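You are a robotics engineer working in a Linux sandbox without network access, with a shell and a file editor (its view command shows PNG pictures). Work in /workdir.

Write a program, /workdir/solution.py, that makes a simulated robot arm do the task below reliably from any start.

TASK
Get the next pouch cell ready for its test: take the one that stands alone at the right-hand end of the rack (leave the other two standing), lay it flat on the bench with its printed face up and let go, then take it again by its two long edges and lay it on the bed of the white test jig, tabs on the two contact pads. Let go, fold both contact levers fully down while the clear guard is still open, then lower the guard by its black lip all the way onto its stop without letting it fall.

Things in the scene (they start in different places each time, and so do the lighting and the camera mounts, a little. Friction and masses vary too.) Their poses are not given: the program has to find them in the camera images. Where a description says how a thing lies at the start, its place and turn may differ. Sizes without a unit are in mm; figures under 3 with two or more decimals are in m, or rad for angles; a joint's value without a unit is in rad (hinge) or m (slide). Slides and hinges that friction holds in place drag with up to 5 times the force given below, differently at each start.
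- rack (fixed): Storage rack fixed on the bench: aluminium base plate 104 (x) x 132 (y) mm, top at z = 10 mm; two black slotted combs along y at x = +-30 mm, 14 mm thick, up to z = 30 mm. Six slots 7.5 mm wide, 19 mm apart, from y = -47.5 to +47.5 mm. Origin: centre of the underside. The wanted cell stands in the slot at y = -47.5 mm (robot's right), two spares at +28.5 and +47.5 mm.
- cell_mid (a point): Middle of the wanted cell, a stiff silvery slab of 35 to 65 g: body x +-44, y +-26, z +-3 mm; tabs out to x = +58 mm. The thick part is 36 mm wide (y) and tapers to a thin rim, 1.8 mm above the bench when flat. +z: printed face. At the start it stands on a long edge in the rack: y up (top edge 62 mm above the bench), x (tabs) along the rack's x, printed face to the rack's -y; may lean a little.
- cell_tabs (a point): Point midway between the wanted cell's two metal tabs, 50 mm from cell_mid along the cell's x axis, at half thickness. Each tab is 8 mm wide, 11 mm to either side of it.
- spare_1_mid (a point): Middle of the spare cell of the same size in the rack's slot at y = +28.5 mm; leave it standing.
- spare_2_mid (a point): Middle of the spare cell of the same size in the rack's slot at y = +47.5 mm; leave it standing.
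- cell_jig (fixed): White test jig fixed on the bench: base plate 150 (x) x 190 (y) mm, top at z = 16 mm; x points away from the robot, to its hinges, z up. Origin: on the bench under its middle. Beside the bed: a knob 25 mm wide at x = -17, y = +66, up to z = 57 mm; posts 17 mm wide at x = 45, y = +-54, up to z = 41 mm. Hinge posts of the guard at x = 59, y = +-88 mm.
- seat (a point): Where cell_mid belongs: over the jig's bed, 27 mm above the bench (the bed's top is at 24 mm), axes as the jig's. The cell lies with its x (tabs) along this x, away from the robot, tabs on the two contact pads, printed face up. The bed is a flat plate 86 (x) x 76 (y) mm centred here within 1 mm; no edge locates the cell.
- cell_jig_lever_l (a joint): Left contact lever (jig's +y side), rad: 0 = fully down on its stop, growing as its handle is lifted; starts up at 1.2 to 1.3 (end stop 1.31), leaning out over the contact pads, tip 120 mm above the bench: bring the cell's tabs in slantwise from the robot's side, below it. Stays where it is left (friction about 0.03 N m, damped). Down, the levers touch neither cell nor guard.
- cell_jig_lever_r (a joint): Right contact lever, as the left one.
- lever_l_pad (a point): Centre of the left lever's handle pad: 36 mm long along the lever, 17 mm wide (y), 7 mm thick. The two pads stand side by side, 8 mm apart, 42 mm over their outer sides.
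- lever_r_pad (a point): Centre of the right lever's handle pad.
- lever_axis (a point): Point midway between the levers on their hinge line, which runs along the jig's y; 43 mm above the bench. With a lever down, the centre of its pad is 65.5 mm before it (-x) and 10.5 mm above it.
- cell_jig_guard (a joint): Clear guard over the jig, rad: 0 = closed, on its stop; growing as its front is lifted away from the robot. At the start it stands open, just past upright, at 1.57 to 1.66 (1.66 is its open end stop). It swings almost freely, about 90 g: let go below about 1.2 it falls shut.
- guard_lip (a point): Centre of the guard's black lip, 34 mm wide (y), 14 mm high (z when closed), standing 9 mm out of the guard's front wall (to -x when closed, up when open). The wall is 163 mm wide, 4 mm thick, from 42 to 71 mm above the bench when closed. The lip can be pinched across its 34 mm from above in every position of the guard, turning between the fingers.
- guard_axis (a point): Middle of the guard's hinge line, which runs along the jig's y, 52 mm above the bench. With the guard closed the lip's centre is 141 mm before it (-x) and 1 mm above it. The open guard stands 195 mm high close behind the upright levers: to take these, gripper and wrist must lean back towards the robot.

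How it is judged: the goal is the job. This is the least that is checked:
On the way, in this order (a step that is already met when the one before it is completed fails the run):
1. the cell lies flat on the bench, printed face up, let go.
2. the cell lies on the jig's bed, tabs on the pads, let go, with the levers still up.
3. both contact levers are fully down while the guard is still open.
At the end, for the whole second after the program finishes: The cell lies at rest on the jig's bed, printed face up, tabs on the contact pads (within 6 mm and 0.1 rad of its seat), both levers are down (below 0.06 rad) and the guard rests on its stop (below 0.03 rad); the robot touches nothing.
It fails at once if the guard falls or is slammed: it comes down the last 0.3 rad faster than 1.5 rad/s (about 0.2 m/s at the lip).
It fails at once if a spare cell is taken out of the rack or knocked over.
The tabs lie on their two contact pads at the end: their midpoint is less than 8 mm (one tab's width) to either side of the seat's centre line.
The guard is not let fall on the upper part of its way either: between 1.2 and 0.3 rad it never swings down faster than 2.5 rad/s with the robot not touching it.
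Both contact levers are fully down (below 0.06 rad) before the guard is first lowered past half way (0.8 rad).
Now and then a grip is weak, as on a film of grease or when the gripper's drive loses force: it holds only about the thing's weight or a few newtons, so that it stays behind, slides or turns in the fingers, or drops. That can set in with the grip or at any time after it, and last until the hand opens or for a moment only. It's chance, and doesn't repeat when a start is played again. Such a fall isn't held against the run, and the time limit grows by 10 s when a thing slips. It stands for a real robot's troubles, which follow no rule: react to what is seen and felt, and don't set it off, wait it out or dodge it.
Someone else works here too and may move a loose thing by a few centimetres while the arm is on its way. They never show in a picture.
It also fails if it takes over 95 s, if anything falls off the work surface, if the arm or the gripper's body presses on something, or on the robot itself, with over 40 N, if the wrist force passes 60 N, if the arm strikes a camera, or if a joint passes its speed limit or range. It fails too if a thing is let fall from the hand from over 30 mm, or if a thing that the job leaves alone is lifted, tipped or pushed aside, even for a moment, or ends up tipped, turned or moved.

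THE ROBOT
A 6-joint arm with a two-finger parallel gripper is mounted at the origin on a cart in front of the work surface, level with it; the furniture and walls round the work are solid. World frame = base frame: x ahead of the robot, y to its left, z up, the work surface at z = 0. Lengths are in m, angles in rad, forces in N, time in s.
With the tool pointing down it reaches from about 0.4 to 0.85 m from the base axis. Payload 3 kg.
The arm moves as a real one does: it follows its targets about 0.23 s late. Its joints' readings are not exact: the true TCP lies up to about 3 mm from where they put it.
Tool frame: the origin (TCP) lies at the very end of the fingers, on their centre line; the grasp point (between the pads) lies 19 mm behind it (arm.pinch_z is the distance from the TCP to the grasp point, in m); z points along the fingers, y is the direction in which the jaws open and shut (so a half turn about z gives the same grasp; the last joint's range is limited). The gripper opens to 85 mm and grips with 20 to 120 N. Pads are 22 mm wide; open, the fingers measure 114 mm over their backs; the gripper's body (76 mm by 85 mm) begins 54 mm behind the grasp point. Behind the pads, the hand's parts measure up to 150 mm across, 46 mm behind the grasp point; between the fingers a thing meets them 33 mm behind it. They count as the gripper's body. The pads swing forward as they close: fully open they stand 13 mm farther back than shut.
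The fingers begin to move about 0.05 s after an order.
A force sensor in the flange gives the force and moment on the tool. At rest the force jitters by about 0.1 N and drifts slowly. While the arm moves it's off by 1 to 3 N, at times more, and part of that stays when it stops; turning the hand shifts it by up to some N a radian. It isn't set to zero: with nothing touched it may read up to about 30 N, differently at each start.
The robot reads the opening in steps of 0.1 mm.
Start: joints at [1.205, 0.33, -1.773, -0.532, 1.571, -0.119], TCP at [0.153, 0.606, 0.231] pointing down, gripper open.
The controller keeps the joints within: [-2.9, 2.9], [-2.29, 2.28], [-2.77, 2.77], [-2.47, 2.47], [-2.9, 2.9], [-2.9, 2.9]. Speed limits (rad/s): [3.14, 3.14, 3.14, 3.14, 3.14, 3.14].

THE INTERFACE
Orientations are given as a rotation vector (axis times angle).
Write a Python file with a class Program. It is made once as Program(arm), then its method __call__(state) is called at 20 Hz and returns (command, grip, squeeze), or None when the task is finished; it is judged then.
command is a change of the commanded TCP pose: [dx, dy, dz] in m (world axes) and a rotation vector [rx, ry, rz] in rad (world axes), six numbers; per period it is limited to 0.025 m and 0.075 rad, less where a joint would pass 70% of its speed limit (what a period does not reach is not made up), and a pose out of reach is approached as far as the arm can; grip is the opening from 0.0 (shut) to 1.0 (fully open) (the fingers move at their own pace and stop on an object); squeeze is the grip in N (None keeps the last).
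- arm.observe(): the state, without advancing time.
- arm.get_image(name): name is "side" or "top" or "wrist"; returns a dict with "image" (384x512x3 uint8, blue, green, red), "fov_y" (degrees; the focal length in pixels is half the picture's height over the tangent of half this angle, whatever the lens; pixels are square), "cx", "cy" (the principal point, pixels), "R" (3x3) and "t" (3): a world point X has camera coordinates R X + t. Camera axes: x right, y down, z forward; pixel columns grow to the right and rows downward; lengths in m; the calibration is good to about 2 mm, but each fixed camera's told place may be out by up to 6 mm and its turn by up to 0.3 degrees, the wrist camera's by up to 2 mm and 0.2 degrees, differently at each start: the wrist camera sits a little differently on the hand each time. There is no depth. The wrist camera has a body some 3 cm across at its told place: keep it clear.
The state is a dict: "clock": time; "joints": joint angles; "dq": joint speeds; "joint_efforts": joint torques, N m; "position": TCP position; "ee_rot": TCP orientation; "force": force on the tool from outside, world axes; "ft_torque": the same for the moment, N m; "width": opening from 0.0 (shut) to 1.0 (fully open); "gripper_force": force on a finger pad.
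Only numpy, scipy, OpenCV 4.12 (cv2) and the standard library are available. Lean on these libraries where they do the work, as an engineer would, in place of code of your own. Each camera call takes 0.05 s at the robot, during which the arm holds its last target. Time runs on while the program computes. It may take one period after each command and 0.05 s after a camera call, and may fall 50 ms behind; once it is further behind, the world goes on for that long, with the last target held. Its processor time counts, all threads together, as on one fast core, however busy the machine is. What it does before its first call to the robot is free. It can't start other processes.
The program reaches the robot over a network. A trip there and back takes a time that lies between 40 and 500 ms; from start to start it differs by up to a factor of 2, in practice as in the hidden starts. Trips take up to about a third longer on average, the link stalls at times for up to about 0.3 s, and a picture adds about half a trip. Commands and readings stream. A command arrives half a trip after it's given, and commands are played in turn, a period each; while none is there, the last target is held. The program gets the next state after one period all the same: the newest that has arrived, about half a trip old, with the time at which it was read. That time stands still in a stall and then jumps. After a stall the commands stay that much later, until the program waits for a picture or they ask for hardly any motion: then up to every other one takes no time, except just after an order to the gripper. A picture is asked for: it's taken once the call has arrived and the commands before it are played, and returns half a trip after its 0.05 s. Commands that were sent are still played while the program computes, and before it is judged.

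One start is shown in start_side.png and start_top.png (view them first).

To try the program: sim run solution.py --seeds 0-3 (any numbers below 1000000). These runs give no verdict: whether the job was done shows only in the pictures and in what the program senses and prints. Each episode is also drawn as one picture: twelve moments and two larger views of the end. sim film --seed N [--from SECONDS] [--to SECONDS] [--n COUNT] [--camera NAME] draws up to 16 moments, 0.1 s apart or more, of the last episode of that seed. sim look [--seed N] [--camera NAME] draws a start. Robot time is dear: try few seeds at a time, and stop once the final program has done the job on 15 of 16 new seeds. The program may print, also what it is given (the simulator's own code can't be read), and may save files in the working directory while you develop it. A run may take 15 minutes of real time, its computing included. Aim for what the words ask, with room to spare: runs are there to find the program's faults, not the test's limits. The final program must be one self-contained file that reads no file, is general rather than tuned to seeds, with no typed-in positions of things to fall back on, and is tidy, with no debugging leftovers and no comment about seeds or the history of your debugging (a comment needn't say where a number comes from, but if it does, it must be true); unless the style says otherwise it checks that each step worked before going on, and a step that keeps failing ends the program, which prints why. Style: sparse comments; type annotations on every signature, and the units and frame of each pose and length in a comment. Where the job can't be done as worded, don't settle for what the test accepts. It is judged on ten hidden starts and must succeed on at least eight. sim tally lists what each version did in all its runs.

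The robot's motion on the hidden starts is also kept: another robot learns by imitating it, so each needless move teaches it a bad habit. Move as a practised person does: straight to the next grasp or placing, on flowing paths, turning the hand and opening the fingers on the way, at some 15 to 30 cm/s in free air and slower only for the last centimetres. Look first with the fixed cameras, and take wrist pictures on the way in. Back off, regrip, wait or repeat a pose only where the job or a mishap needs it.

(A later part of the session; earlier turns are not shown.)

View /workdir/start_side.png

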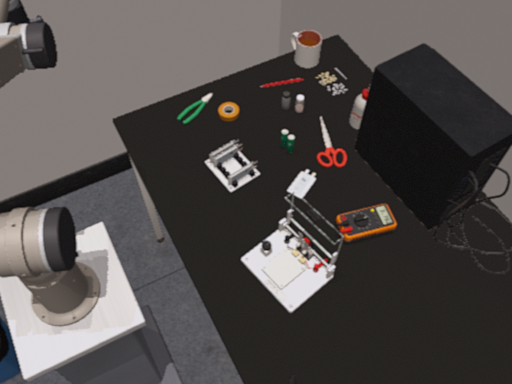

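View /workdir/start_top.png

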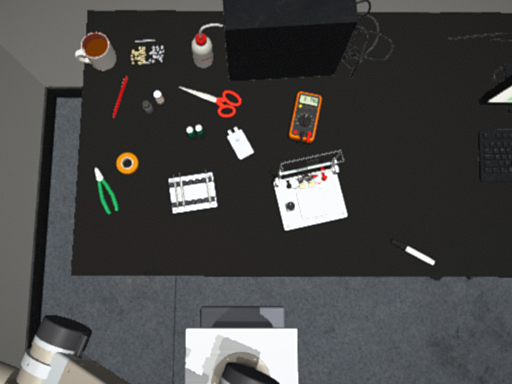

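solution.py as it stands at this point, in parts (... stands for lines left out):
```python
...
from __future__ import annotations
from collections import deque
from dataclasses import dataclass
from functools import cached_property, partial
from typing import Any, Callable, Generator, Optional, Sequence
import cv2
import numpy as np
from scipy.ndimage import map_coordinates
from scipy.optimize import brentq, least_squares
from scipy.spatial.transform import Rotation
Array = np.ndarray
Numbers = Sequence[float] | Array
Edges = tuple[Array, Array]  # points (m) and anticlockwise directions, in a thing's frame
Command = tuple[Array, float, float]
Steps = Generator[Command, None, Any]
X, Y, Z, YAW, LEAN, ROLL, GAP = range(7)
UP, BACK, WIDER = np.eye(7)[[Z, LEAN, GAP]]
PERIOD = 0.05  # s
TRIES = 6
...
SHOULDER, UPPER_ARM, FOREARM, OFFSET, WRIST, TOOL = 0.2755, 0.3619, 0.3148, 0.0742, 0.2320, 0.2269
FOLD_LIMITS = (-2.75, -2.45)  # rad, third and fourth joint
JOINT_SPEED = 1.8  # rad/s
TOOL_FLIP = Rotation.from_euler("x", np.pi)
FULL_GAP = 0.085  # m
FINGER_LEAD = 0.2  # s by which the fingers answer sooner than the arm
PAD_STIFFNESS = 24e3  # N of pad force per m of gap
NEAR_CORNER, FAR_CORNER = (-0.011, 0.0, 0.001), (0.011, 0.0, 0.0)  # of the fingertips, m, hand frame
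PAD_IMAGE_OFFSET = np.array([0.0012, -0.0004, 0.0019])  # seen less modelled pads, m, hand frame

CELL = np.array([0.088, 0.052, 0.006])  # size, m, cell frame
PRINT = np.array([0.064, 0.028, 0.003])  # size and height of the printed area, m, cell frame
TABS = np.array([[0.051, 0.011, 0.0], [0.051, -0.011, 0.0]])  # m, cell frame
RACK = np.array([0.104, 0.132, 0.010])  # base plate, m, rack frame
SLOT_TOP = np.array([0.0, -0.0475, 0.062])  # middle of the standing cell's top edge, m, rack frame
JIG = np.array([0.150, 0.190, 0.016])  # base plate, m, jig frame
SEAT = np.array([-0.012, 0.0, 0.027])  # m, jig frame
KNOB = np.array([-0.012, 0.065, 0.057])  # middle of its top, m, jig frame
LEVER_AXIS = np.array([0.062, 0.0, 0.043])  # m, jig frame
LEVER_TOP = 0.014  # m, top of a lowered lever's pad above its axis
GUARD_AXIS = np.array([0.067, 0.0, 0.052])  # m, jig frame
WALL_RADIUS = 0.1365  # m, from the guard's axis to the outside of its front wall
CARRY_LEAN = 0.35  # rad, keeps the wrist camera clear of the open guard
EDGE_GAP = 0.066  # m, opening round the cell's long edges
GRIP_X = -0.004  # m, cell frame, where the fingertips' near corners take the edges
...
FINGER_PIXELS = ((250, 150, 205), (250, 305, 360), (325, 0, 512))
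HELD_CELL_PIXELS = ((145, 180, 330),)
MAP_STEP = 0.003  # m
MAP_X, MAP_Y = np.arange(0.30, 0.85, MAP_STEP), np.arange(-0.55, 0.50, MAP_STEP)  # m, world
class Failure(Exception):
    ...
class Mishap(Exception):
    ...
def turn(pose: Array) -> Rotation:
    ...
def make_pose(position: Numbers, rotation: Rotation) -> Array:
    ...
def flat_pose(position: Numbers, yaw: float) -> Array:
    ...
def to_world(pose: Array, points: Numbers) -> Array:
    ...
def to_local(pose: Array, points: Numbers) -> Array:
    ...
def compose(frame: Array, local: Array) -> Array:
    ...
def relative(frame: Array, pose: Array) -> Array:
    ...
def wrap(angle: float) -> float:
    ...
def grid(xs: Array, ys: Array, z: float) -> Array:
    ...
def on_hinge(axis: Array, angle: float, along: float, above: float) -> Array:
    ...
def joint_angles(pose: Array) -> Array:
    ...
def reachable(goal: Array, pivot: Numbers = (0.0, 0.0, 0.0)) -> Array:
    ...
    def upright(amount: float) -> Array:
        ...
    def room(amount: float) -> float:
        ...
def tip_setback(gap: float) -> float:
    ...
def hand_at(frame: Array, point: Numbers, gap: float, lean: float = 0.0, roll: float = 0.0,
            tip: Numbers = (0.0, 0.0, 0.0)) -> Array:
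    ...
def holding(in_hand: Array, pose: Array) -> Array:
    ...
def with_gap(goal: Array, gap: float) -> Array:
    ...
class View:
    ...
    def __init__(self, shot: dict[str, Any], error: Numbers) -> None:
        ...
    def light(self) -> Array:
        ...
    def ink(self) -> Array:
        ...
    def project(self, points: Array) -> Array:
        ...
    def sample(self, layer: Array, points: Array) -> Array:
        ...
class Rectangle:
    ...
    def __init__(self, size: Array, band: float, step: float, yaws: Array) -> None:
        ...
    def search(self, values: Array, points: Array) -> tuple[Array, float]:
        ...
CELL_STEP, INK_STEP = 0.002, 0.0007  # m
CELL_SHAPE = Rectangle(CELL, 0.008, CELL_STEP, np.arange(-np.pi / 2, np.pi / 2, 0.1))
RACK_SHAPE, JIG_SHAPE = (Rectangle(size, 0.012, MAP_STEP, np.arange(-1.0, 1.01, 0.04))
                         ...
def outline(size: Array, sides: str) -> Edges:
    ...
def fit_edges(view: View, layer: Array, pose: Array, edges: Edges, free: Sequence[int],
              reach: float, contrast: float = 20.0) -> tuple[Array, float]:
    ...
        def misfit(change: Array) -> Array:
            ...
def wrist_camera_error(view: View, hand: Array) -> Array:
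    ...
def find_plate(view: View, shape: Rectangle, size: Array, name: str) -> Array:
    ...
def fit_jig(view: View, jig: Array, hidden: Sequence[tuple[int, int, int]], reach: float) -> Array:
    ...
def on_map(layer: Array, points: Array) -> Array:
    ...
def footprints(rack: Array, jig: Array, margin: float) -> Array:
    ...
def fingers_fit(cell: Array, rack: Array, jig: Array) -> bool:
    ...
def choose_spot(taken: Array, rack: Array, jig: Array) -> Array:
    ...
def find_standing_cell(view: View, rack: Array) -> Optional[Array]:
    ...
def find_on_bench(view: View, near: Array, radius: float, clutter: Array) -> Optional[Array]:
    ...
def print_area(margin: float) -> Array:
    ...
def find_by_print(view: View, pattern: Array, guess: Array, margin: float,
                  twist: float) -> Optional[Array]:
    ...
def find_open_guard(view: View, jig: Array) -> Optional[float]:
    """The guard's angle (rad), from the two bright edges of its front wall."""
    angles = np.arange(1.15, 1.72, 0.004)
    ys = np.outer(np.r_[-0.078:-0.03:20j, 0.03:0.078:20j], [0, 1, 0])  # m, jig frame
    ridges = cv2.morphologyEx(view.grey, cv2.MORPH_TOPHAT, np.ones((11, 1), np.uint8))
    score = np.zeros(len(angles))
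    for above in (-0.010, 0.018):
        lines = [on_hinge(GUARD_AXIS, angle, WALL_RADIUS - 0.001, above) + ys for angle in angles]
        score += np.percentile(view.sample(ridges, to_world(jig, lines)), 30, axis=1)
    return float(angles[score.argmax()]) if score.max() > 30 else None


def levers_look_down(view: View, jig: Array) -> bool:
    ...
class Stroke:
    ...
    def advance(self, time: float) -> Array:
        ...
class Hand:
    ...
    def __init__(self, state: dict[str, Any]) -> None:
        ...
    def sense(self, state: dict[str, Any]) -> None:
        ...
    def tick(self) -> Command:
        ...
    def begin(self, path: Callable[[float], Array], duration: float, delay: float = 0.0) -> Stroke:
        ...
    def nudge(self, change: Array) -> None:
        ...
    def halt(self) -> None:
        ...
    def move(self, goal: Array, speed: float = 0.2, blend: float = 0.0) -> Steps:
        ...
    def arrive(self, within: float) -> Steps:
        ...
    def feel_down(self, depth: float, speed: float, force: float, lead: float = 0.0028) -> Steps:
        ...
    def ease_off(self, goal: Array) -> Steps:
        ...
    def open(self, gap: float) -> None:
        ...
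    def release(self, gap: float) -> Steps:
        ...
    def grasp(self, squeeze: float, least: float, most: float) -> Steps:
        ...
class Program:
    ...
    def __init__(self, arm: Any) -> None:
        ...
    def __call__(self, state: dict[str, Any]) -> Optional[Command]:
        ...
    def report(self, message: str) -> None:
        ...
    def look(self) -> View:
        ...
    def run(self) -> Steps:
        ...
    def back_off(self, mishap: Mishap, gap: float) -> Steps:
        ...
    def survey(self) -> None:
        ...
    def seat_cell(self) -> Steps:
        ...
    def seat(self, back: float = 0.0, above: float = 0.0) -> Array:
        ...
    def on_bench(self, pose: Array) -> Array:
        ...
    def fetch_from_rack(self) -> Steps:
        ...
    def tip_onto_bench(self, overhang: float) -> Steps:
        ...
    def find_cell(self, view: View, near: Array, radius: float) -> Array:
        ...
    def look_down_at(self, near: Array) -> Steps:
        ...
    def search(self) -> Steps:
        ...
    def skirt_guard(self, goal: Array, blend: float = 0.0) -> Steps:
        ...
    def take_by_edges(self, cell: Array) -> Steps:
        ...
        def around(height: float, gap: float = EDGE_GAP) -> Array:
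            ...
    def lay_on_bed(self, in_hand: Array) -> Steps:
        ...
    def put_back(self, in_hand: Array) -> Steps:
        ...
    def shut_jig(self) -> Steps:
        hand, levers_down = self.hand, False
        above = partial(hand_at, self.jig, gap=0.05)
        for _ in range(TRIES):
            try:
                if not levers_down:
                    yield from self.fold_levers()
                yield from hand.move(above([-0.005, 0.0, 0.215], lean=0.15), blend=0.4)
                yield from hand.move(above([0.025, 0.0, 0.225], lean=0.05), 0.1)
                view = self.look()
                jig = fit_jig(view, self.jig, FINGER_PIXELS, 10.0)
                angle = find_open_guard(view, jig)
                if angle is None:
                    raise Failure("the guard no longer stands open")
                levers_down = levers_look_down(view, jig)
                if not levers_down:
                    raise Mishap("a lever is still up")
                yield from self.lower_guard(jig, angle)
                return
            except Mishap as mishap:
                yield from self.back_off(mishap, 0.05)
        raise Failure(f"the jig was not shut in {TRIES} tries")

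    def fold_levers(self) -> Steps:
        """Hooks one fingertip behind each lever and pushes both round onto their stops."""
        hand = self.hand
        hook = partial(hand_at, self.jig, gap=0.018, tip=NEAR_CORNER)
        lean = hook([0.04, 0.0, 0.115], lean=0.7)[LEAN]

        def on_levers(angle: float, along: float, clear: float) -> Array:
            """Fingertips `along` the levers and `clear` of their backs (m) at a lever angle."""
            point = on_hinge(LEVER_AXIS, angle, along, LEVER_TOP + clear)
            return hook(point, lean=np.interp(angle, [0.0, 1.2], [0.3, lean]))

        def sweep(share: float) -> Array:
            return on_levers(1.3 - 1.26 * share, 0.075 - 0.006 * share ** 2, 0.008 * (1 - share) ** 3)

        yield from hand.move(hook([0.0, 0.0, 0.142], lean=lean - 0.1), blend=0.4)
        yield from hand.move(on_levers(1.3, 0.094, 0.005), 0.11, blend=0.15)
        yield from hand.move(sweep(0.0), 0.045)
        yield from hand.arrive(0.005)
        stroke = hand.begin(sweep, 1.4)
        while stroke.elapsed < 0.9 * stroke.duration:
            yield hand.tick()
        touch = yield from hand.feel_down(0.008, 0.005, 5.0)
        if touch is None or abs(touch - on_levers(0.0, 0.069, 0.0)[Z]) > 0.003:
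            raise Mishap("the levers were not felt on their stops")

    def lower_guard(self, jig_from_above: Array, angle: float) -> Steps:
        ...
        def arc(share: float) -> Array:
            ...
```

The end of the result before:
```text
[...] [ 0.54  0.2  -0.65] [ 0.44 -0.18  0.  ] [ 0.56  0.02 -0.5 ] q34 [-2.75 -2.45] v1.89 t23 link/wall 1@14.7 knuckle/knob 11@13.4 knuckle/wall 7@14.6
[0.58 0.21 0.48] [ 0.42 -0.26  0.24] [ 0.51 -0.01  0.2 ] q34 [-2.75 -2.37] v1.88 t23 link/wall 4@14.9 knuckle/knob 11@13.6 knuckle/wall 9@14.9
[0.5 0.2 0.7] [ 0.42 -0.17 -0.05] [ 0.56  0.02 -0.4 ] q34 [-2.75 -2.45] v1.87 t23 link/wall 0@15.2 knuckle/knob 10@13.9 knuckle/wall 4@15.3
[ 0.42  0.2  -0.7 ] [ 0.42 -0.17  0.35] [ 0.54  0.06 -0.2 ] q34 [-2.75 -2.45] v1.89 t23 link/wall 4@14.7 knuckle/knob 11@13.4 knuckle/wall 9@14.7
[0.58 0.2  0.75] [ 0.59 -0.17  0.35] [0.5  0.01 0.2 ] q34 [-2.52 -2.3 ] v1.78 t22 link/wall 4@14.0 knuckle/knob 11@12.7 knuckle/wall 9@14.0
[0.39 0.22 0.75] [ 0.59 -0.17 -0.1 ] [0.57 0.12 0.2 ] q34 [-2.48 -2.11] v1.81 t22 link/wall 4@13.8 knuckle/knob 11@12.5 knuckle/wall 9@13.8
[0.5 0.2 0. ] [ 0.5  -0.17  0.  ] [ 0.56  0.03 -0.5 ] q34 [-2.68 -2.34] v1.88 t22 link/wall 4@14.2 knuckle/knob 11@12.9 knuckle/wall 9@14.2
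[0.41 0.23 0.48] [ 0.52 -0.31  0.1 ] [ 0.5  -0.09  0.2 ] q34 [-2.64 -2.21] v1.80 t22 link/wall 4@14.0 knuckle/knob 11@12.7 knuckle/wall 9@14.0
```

```bash
cd /workdir && python3 - <<'E'
exec(open('dev/ed.py').read())
rep("PAD_IMAGE_OFFSET = np.array([0.0012, -0.0004, 0.0019])  # seen less modelled pads, m, hand frame","PAD_IMAGE_OFFSET = np.array([0.0012, -0.0004, 0.0019])  # seen less modelled pads, m, hand frame")
rep("(0.011, 0.0, 0.0)  # of the fingertips, m, hand frame","(0.011, 0.0, 0.0)  # of a fingertip, m, hand axes")
rep("hand.begin(sweep","hand.begin(sweep")
print(s.split('\n')[879])
save()
E
cat > dev/fault.py <<'E'
exec(open('dev/run.py').read())
import numpy as np
Base=Program
PLAN=open('dev/plan.txt').read().split()
class Program(Base):
    def __init__(s,arm):
        super().__init__(arm); s.todo=list(PLAN); s.n=0
    def __call__(s,st):
        r=super().__call__(st); p=s.p; h=p.hand
        if r is None: return r
        if s.todo and not s.n and hasattr(p,'spot'):
            k=s.todo[0]; j=_m.to_local(p.jig,h.pose[:3])
            hit={'rack':h.empty_gap==0.0025 and h.pose[5]>0.3,
                 'carry':h.empty_gap==0.038 and np.linalg.norm(h.pose[:2]-p.spot[:2])>0.04 and h.pose[2]>0.04,
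                 'look':h.empty_gap==0.038 and abs(j[1])<0.01 and j[0]>-0.06 and j[2]<0.09,
                 'bed':h.empty_gap==0.038 and abs(j[1])<0.01 and j[0]>-0.04 and j[2]<0.06,
                 'lip':0.02<h.gap<0.036 and j[2]>0.17 and j[0]<0.055 and h.pad_force>2}[k]
            if hit: s.todo.pop(0); s.n=5; s.g=(h.gap+0.012)/0.085; print('FAULT',k,round(st['clock'],2),h.pose.round(3))
        if s.n: s.n-=1; return r[0],s.g,r[2]
        return r
E
echo "rack carry bed lip" > dev/plan.txt; sim run dev/fault.py --seeds 15-16 2>&1 | tail -60
```

```text
            return on_levers(1.3 - 1.26 * share, 0.075 - 0.006 * share ** 2, 0.008 * (1 - share) ** 3)
seed 15: ran (41.85 s, 0.54 s of it while the program computed)
  peaks (forces smoothed over 0.04 s; joint_speed as a share of its limit): {'wrist_N': 27.19, 'joint_speed': 0.53}
  printed:
    LOG data/log_188320960.pkl
    FAULT rack 6.85 [ 0.54   0.088  0.081 -0.162  0.007  0.349]
    7.6 s: the grip was lost
    FAULT carry 14.76 [ 0.53   0.039  0.045 -0.01   0.351  0.003]
    15.4 s: the grip was lost
    FAULT bed 23.48 [ 0.479 -0.209  0.055  0.315  0.353 -0.003]
    24.5 s: the cell is not on its seat yet
    FAULT lip 39.24 [ 0.552 -0.183  0.19   0.316 -0.037  0.001]
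    39.5 s: the lip slipped out
    40.3 s: stopped: the guard no longer stands open
seed 16: ran (11.65 s, 0.38 s of it while the program computed)
  peaks (forces smoothed over 0.04 s; joint_speed as a share of its limit): {'wrist_N': 1.99, 'joint_speed': 0.39}
  printed:
    LOG data/log_188317014.pkl
    FAULT rack 6.52 [0.534 0.059 0.082 0.027 0.007 0.378]
    7.1 s: the grip was lost
    10.2 s: stopped: the cell lies printed face down
seed 15 drawn, picture: /workdir/pics/film_37_15.png
seed 16 drawn, picture: /workdir/pics/film_37_16.png
2 run
```

View /workdir/pics/film_37_15.png

View /workdir/pics/film_37_16.png

```bash
cd /workdir && python3 dev/lg.py 188320960; sim tally
```

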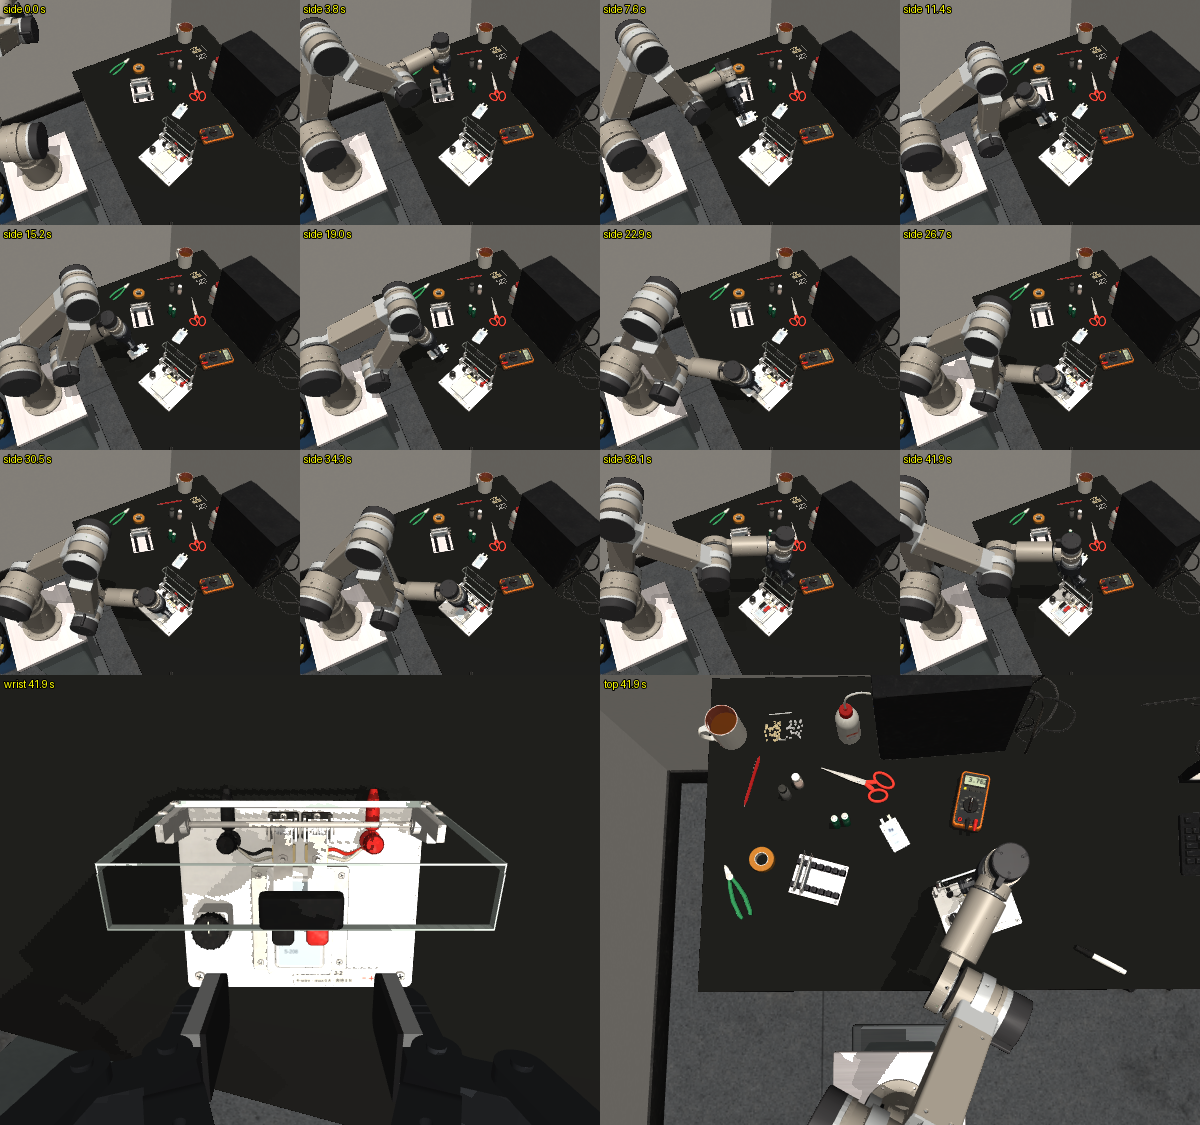

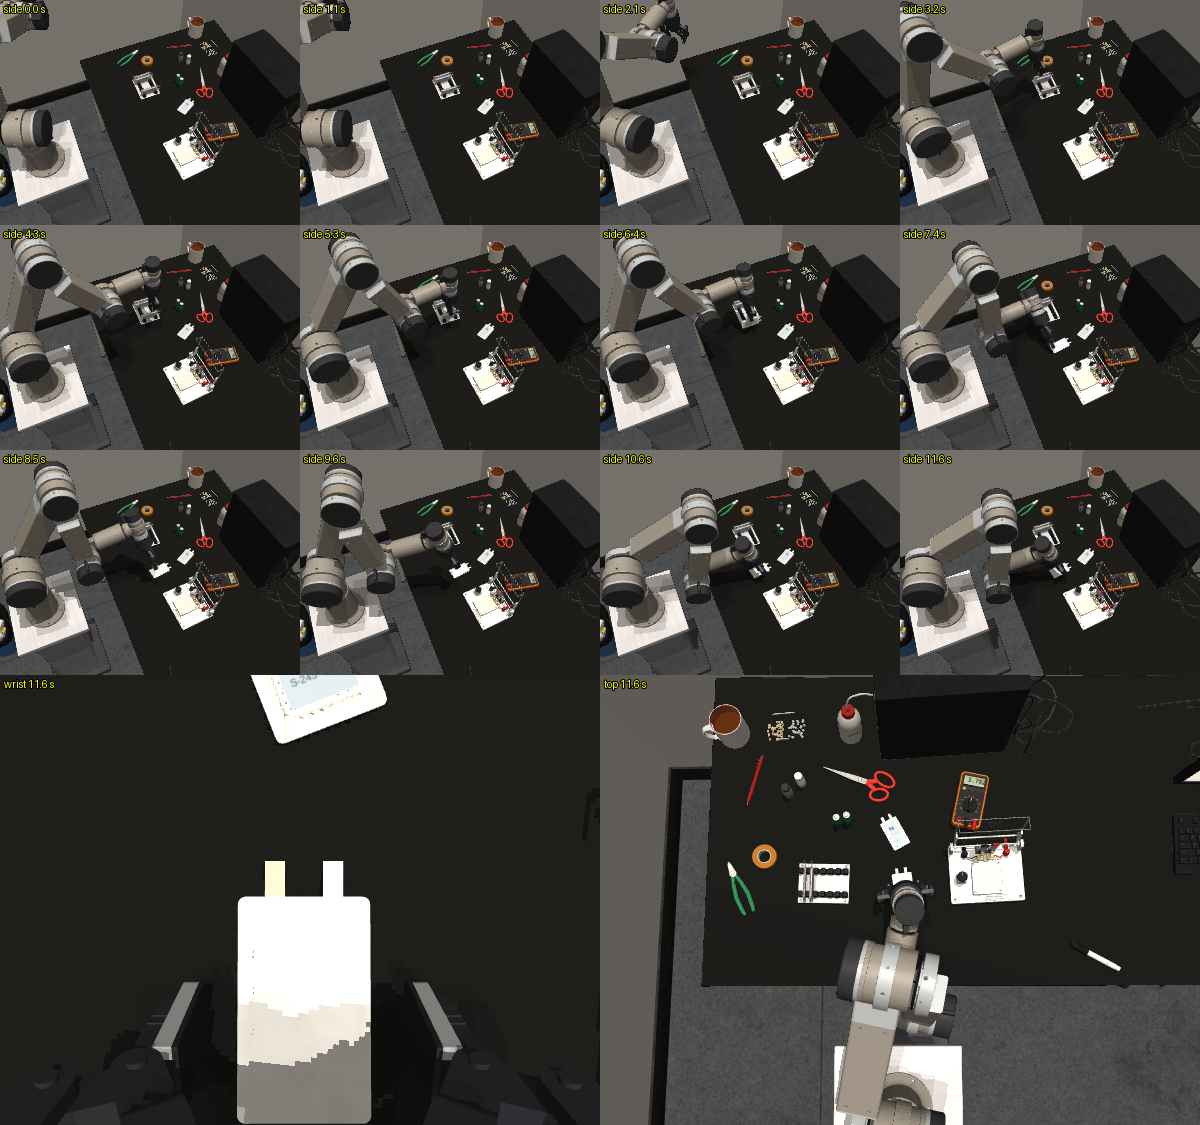

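```text
version 1, dev/dump.py: 8 runs, on seeds 0-7; peak wrist force 0 N, highest fall 0 mm, largest shift of a thing to be left alone 0 mm
version 2, dev/explore.py: 1 runs, on seeds 1; peak wrist force 1 N, highest fall 0 mm, largest shift of a thing to be left alone 0 mm
version 3, dev/run.py: 25 runs, on seeds 1-14; peak wrist force 66 N, highest fall 30 mm, largest shift of a thing to be left alone 0 mm
version 4, dev/spin.py: 1 runs, on seeds 1; peak wrist force 1 N, highest fall 0 mm, largest shift of a thing to be left alone 0 mm
version 5, dev/fault.py: 2 runs, on seeds 15-16; peak wrist force 27 N, highest fall 46 mm, largest shift of a thing to be left alone 0 mm
The program as it stands hasn't run.
```

```bash
cd /workdir && cat dev/lg.py | head -20; cat > /tmp/g.py <<'E'
import sys; sys.path.insert(0,'dev'); sys.path.insert(0,'.')
import pickle,glob
from solution import *
def load(f):
    o=[]
    with open(f,'rb') as h:
        while True:
            try:o.append(pickle.load(h))
            except EOFError:return o
L=load('data/log_188320960.pkl'); P=[x for x in L if x[0]=='pic']; S=[x for x in L if x[0]=='st']
top=View(P[0][2],np.zeros(3)); err=wrist_camera_error(View(P[1][2],np.zeros(3)),S[0][3]); jig=find_plate(top,JIG_SHAPE,JIG,'j')
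ims=[]
for p in P[-2:]:
    v=View(p[2],err); j=fit_jig(v,jig,FINGER_PIXELS,25.); print(j,find_open_guard(v,j))
    angles=np.arange(1.15,1.72,.02); ys=np.outer(np.r_[-0.078:-0.03:20j,0.03:0.078:20j],[0,1,0])
    r=cv2.morphologyEx(v.grey,cv2.MORPH_TOPHAT,np.ones((11,1),np.uint8))
    im=cv2.resize(v.image,None,fx=2,fy=2)
    angles=np.arange(1.15,1.72,.004)
    for ab in(-.01,.018):
        l=[on_hinge(GUARD_AXIS,a,WALL_RADIUS-.001,ab)+ys for a in angles]; sc=np.percentile(v.sample(r,to_world(j,l)),30,axis=1); print(ab,angles[sc.argmax()],sc.max())
    ims.append(im)
cv2.imwrite('pics/a.png',np.hstack(ims))
E
python3 /tmp/g.py
```

View /workdir/pics/a.png

```text
import pickle,sys,cv2,numpy as np,glob,os
sys.path.insert(0,'/workdir')
np.set_printoptions(precision=4,suppress=True,linewidth=200)
def load(n):
    if not os.path.exists(n): n=glob.glob('/workdir/data/log_*%s*.pkl'%n)[0]
    f=open(n,'rb');S=[];P=[]
    while 1:
        try:r=pickle.load(f)
        except Exception:break
        (S if r[0]=='st' else P).append(r[1:])
    return S,P
def sheet(ims,fn,k=4):
    ims=list(ims)
    while len(ims)%k: ims.append(ims[0]*0)
    cv2.imwrite(fn,np.vstack([np.hstack(ims[i:i+k]) for i in range(0,len(ims),k)]))
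def plot(S,fn):
    t=np.array([s[0]['clock'] for s in S]);F=np.array([s[0]['force'] for s in S]);F-=F[0]
    T=np.array([s[1] for s in S]);Q=np.array([s[2] for s in S])
    v=np.r_[0,np.linalg.norm(np.diff(Q[:,:3],axis=0),axis=1)/np.maximum(np.diff(t),.02)]
    rows=[(F,-20,40),(np.c_[T[:,2],Q[:,2]],0,.25),(np.c_[[s[0]['width']*85 for s in S],[s[0]['gripper_force'] for s in S]],0,90),(v[:,None],0,.4)]
[ 0.50028752 -0.19962034  0.0006631   0.31607511  0.          0.        ] 1.6140000000000003
-0.01 1.5980000000000003 6.1488957
0.018 1.6140000000000003 107.25113
[ 5.00926534e-01 -1.99536276e-01  4.50564023e-04  3.14922271e-01
  0.00000000e+00  0.00000000e+00] None
-0.01 1.6540000000000004 2.6021614
0.018 1.4460000000000002 3.2022328
```

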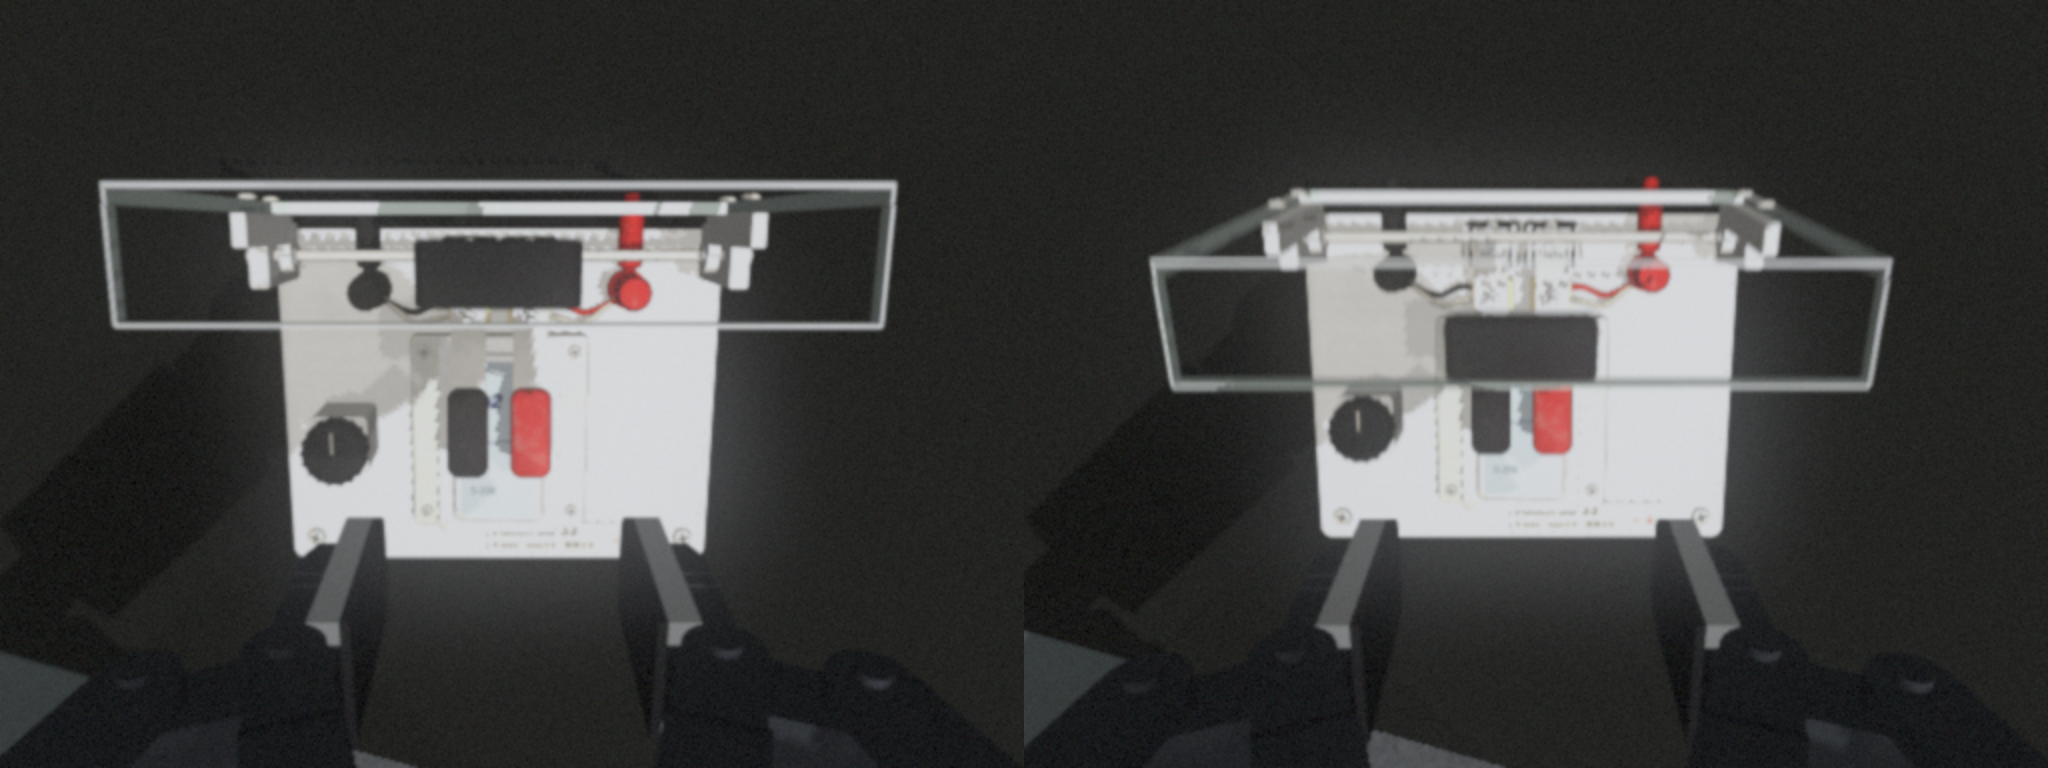

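```bash
cd /workdir && cat > /tmp/e.py <<'E'
exec(open('dev/ed.py').read())
rep("np.r_[-0.078:-0.03:20j, 0.03:0.078:20j]","np.r_[-0.078:-0.056:15j, 0.056:0.078:15j]")
rep('''from the two bright edges of its front wall."""''','''from its front wall's two bright edges against the bench."""''')
rep('''                levers_down = levers_look_down(view, jig)
''','''                levers_down = levers_down or levers_look_down(view, jig)
''')
rep('''            return on_levers(1.3 - 1.26 * share, 0.075 - 0.006 * share ** 2, 0.008 * (1 - share) ** 3)
''','''            along, clear = 0.075 - 0.006 * share ** 2, 0.008 * (1 - share) ** 3  # m
            return on_levers(1.3 - 1.26 * share, along, clear)
''')
save()
E
python3 /tmp/e.py; cat > /tmp/g.py <<'E'
import sys; sys.path.insert(0,'dev')
from lg import *
from solution import *
for f in sorted(glob.glob('data/log_*.pkl'),key=os.path.getmtime):
  try:
    S,P=load(f)
    top=View(P[0][1],np.zeros(3)); err=wrist_camera_error(View(P[1][1],np.zeros(3)),S[0][2]); jig=find_plate(top,JIG_SHAPE,JIG,'j')
    for p in P[6:]:
        v=View(p[1],err)
        if v.pose[2]<.33: continue
        j=fit_jig(v,jig,FINGER_PIXELS,25.)
        ys=np.outer(np.r_[-0.078:-0.056:15j,0.056:0.078:15j],[0,1,0])
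        r=cv2.morphologyEx(v.grey,cv2.MORPH_TOPHAT,np.ones((11,1),np.uint8))
        angles=np.arange(1.15,1.72,.004);o=[]
        for ab in(-.01,.018):
            l=[on_hinge(GUARD_AXIS,a,WALL_RADIUS-.001,ab)+ys for a in angles]; sc=np.percentile(v.sample(r,to_world(j,l)),30,axis=1); o+=[angles[sc.argmax()],sc.max()]
        print(f,find_open_guard(v,j),np.round(o,3),levers_look_down(v,j))
  except Exception as e: print(f,repr(e))
E
python3 /tmp/g.py
```

```text
data/log_165880197.pkl 1.6340000000000003 [ 1.634 92.9    1.426 92.548] True
data/log_174601057.pkl 1.6340000000000003 [  1.626 109.772   1.634 140.416] True
data/log_174601057.pkl 1.6260000000000003 [  1.614  94.439   1.626 101.246] True
data/log_174601057.pkl 1.6100000000000003 [  1.606 115.887   1.402 118.607] True
data/log_174601057.pkl 1.3900000000000001 [ 1.594 95.303  1.39  99.617] True
data/log_174601057.pkl 1.5940000000000003 [  1.59  114.598   1.386 112.958] True
data/log_174601057.pkl 1.5820000000000003 [  1.582 111.379   1.378 111.094] True
data/log_174603124.pkl 1.5700000000000003 [  1.57  108.908   1.366 110.333] True
data/log_174603124.pkl 1.5660000000000003 [  1.558 106.152   1.354 105.896] True
data/log_174603124.pkl 1.5580000000000003 [  1.55  102.5     1.346 100.541] True
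data/log_174603124.pkl 1.5460000000000003 [  1.538 105.469   1.334 105.123] True
data/log_174603124.pkl 1.5420000000000003 [  1.534 100.866   1.33  103.426] True
data/log_174603124.pkl 1.5300000000000002 [  1.522 104.912   1.318 102.216] True
data/log_174597773.pkl 1.5980000000000003 [  1.598 119.41    1.394 116.096] True
data/log_174597773.pkl 1.5900000000000003 [  1.586 110.728   1.382 112.549] True
data/log_174597773.pkl 1.5780000000000003 [  1.574 107.54    1.37  108.628] True
data/log_174597773.pkl 1.5700000000000003 [  1.57  105.613   1.366 107.789] True
data/log_174597773.pkl 1.5660000000000003 [  1.562 113.385   1.57  114.358] True
data/log_174597773.pkl 1.5620000000000003 [  1.558 115.367   1.354 115.096] True
data/log_174607129.pkl 1.6140000000000003 [  1.614 113.941   1.622 108.973] True
data/log_174607129.pkl 1.6060000000000003 [  1.602 111.768   1.398 114.23 ] True
data/log_174607129.pkl 1.3980000000000001 [  1.602 111.129   1.398 115.192] True
data/log_174607129.pkl 1.6020000000000003 [  1.594 114.335   1.606 116.901] True
data/log_174607129.pkl 1.3900000000000001 [  1.594 119.219   1.39  122.548] True
data/log_174607129.pkl 1.5940000000000003 [  1.59   81.074   1.598 130.363] True
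data/log_176988052.pkl 1.6260000000000003 [  1.618 129.228   1.626 122.721] True
data/log_176986772.pkl 1.6220000000000003 [  1.614 117.488   1.622 139.412] True
data/log_176988774.pkl 1.5980000000000003 [  1.59  112.961   1.598 116.577] True
data/log_178359155.pkl 1.6220000000000003 [  1.614 123.707   1.622 132.628] True
data/log_178360450.pkl 1.6300000000000003 [  1.618 124.517   1.63  137.569] True
data/log_180044559.pkl 1.6300000000000003 [  1.618 123.775   1.63  149.941] True
data/log_180045412.pkl 1.3820000000000001 [  1.586  96.647   1.382 100.651] True
data/log_180044613.pkl 1.6540000000000004 [  1.646 125.823   1.654 135.32 ] True
data/log_181070135.pkl 1.6580000000000004 [  1.654 102.958   1.45  103.62 ] True
data/log_181197783.pkl 1.5940000000000003 [ 1.586 93.417  1.378 98.186] True
data/log_181364485.pkl 1.6140000000000003 [ 1.606 68.507  1.614 95.612] True
data/log_185808037.pkl 1.5860000000000003 [  1.586 102.326   1.594 104.373] True
data/log_185808025.pkl 1.6300000000000003 [  1.622 107.824   1.63  140.066] True
data/log_185807040.pkl 1.5900000000000003 [  1.586 110.787   1.382 113.071] True
data/log_188320960.pkl 1.6060000000000003 [  1.602 114.889   1.398 115.519] True
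data/log_188320960.pkl 1.4300000000000002 [ 1.426 82.859  1.222 83.737] True
```

```bash
cd /workdir && cat > /tmp/e.py <<'E'
exec(open('dev/ed.py').read())
cut("    score = np.zeros(len(angles))","    return float(angles[",'''    score = np.full(len(angles), np.inf)
    for above in (-0.011, 0.018):
        lines = [on_hinge(GUARD_AXIS, angle, WALL_RADIUS - 0.001, above) + ys for angle in angles]
        brightness = np.percentile(view.sample(ridges, to_world(jig, lines)), 30, axis=1)
        score = np.minimum(score, brightness)
''')
rep("if score.max() > 30 else None","if score.max() > 20 else None")
save()
E
python3 /tmp/e.py; sed -i 's/print(f,find_open_guard(v,j),np.round(o,3),levers_look_down(v,j))/print(f,round(find_open_guard(v,j),3),np.round(o,3),np.minimum(*SC).max(),np.sort(np.minimum(*SC))[-16])/; s/o+=\[angles/SC.append(sc);o+=[angles/; s/;o=\[\]/;o=[];SC=[]/; s/in(-.01,/in(-.011,/' /tmp/g.py; python3 /tmp/g.py
```

```text
data/log_165880197.pkl 1.642 [ 1.638 94.791  1.426 92.548] 69.34129 0.36029914
data/log_174601057.pkl 1.634 [  1.63  114.084   1.634 140.416] 99.30608 0.42777157
data/log_174601057.pkl 1.626 [  1.622  99.976   1.626 101.246] 80.62716 0.3424103
data/log_174601057.pkl 1.618 [  1.614 118.6     1.402 118.607] 97.004814 0.4029685
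data/log_174601057.pkl 1.606 [  1.602 100.768   1.39   99.617] 69.80568 0.44425893
data/log_174601057.pkl 1.598 [  1.598 112.502   1.386 112.958] 90.59794 0.38344347
data/log_174601057.pkl 1.59 [  1.59  111.296   1.378 111.094] 96.9738 0.3877329
data/log_174603124.pkl 1.578 [  1.578 110.609   1.366 110.333] 72.14301 0.5306976
data/log_174603124.pkl 1.566 [  1.566 106.234   1.354 105.896] 103.87754 0.643116
data/log_174603124.pkl 1.558 [  1.558 104.6     1.346 100.541] 86.86582 0.5622127
data/log_174603124.pkl 1.55 [  1.546 105.113   1.334 105.123] 84.35789 0.57390374
data/log_174603124.pkl 1.542 [  1.542  96.154   1.33  103.426] 79.77126 0.6177202
data/log_174603124.pkl 1.534 [  1.53  104.864   1.318 102.216] 80.655334 0.57767016
data/log_174597773.pkl 1.606 [  1.606 117.417   1.394 116.096] 110.85197 0.58737665
data/log_174597773.pkl 1.594 [  1.594 113.952   1.382 112.549] 85.60116 0.592897
data/log_174597773.pkl 1.582 [  1.582 109.741   1.37  108.628] 98.474846 0.59782374
data/log_174597773.pkl 1.578 [  1.578 108.425   1.366 107.789] 99.36832 0.6476892
data/log_174597773.pkl 1.57 [  1.57  110.427   1.57  114.358] 110.427284 0.57686913
data/log_174597773.pkl 1.566 [  1.566 115.496   1.354 115.096] 110.92971 0.5269864
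data/log_174607129.pkl 1.622 [  1.618 110.626   1.622 108.973] 105.81218 0.5060592
data/log_174607129.pkl 1.61 [  1.61  112.773   1.398 114.23 ] 97.6879 0.59065956
data/log_174607129.pkl 1.614 [  1.61  117.419   1.398 115.192] 96.507324 0.5352716
data/log_174607129.pkl 1.602 [  1.602 112.314   1.606 116.901] 112.31394 0.5566689
data/log_174607129.pkl 1.606 [  1.602 125.227   1.39  122.548] 88.65134 0.5068667
data/log_174607129.pkl 1.594 [  1.594  80.011   1.598 130.363] 80.01118 0.5475728
data/log_176988052.pkl 1.626 [  1.626 124.096   1.626 122.721] 122.72139 0.4750826
data/log_176986772.pkl 1.622 [  1.618 114.559   1.622 139.412] 109.3783 0.5353835
data/log_176988774.pkl 1.598 [  1.594 113.378   1.598 116.577] 105.26621 0.56208956
data/log_178359155.pkl 1.622 [  1.622 124.585   1.622 132.628] 124.584915 0.5421514
data/log_178360450.pkl 1.626 [  1.626 124.756   1.63  137.569] 116.65467 0.50908935
data/log_180044559.pkl 1.626 [  1.626 123.833   1.63  149.941] 111.41957 0.5492246
data/log_180045412.pkl 1.598 [  1.594 100.435   1.382 100.651] 80.33726 0.57834584
data/log_180044613.pkl 1.654 [  1.654 122.026   1.654 135.32 ] 122.025536 0.49910188
data/log_181070135.pkl 1.666 [  1.662 103.382   1.45  103.62 ] 90.151886 0.5466654
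data/log_181197783.pkl 1.594 [ 1.59  98.08   1.378 98.186] 87.40713 0.4540086
data/log_181364485.pkl 1.614 [ 1.614 65.405  1.614 95.612] 65.405106 0.42230377
data/log_185808037.pkl 1.594 [  1.59   99.765   1.594 104.373] 99.33547 0.3806476
data/log_185808025.pkl 1.63 [  1.626 114.75    1.63  140.066] 98.07026 0.5678773
data/log_185807040.pkl 1.594 [  1.594 113.106   1.382 113.071] 93.24626 0.3594105
data/log_188320960.pkl 1.614 [  1.61  115.973   1.398 115.519] 92.53243 0.38464078
data/log_188320960.pkl 1.434 [ 1.434 82.891  1.222 83.737] 78.44562 0.3629323
```

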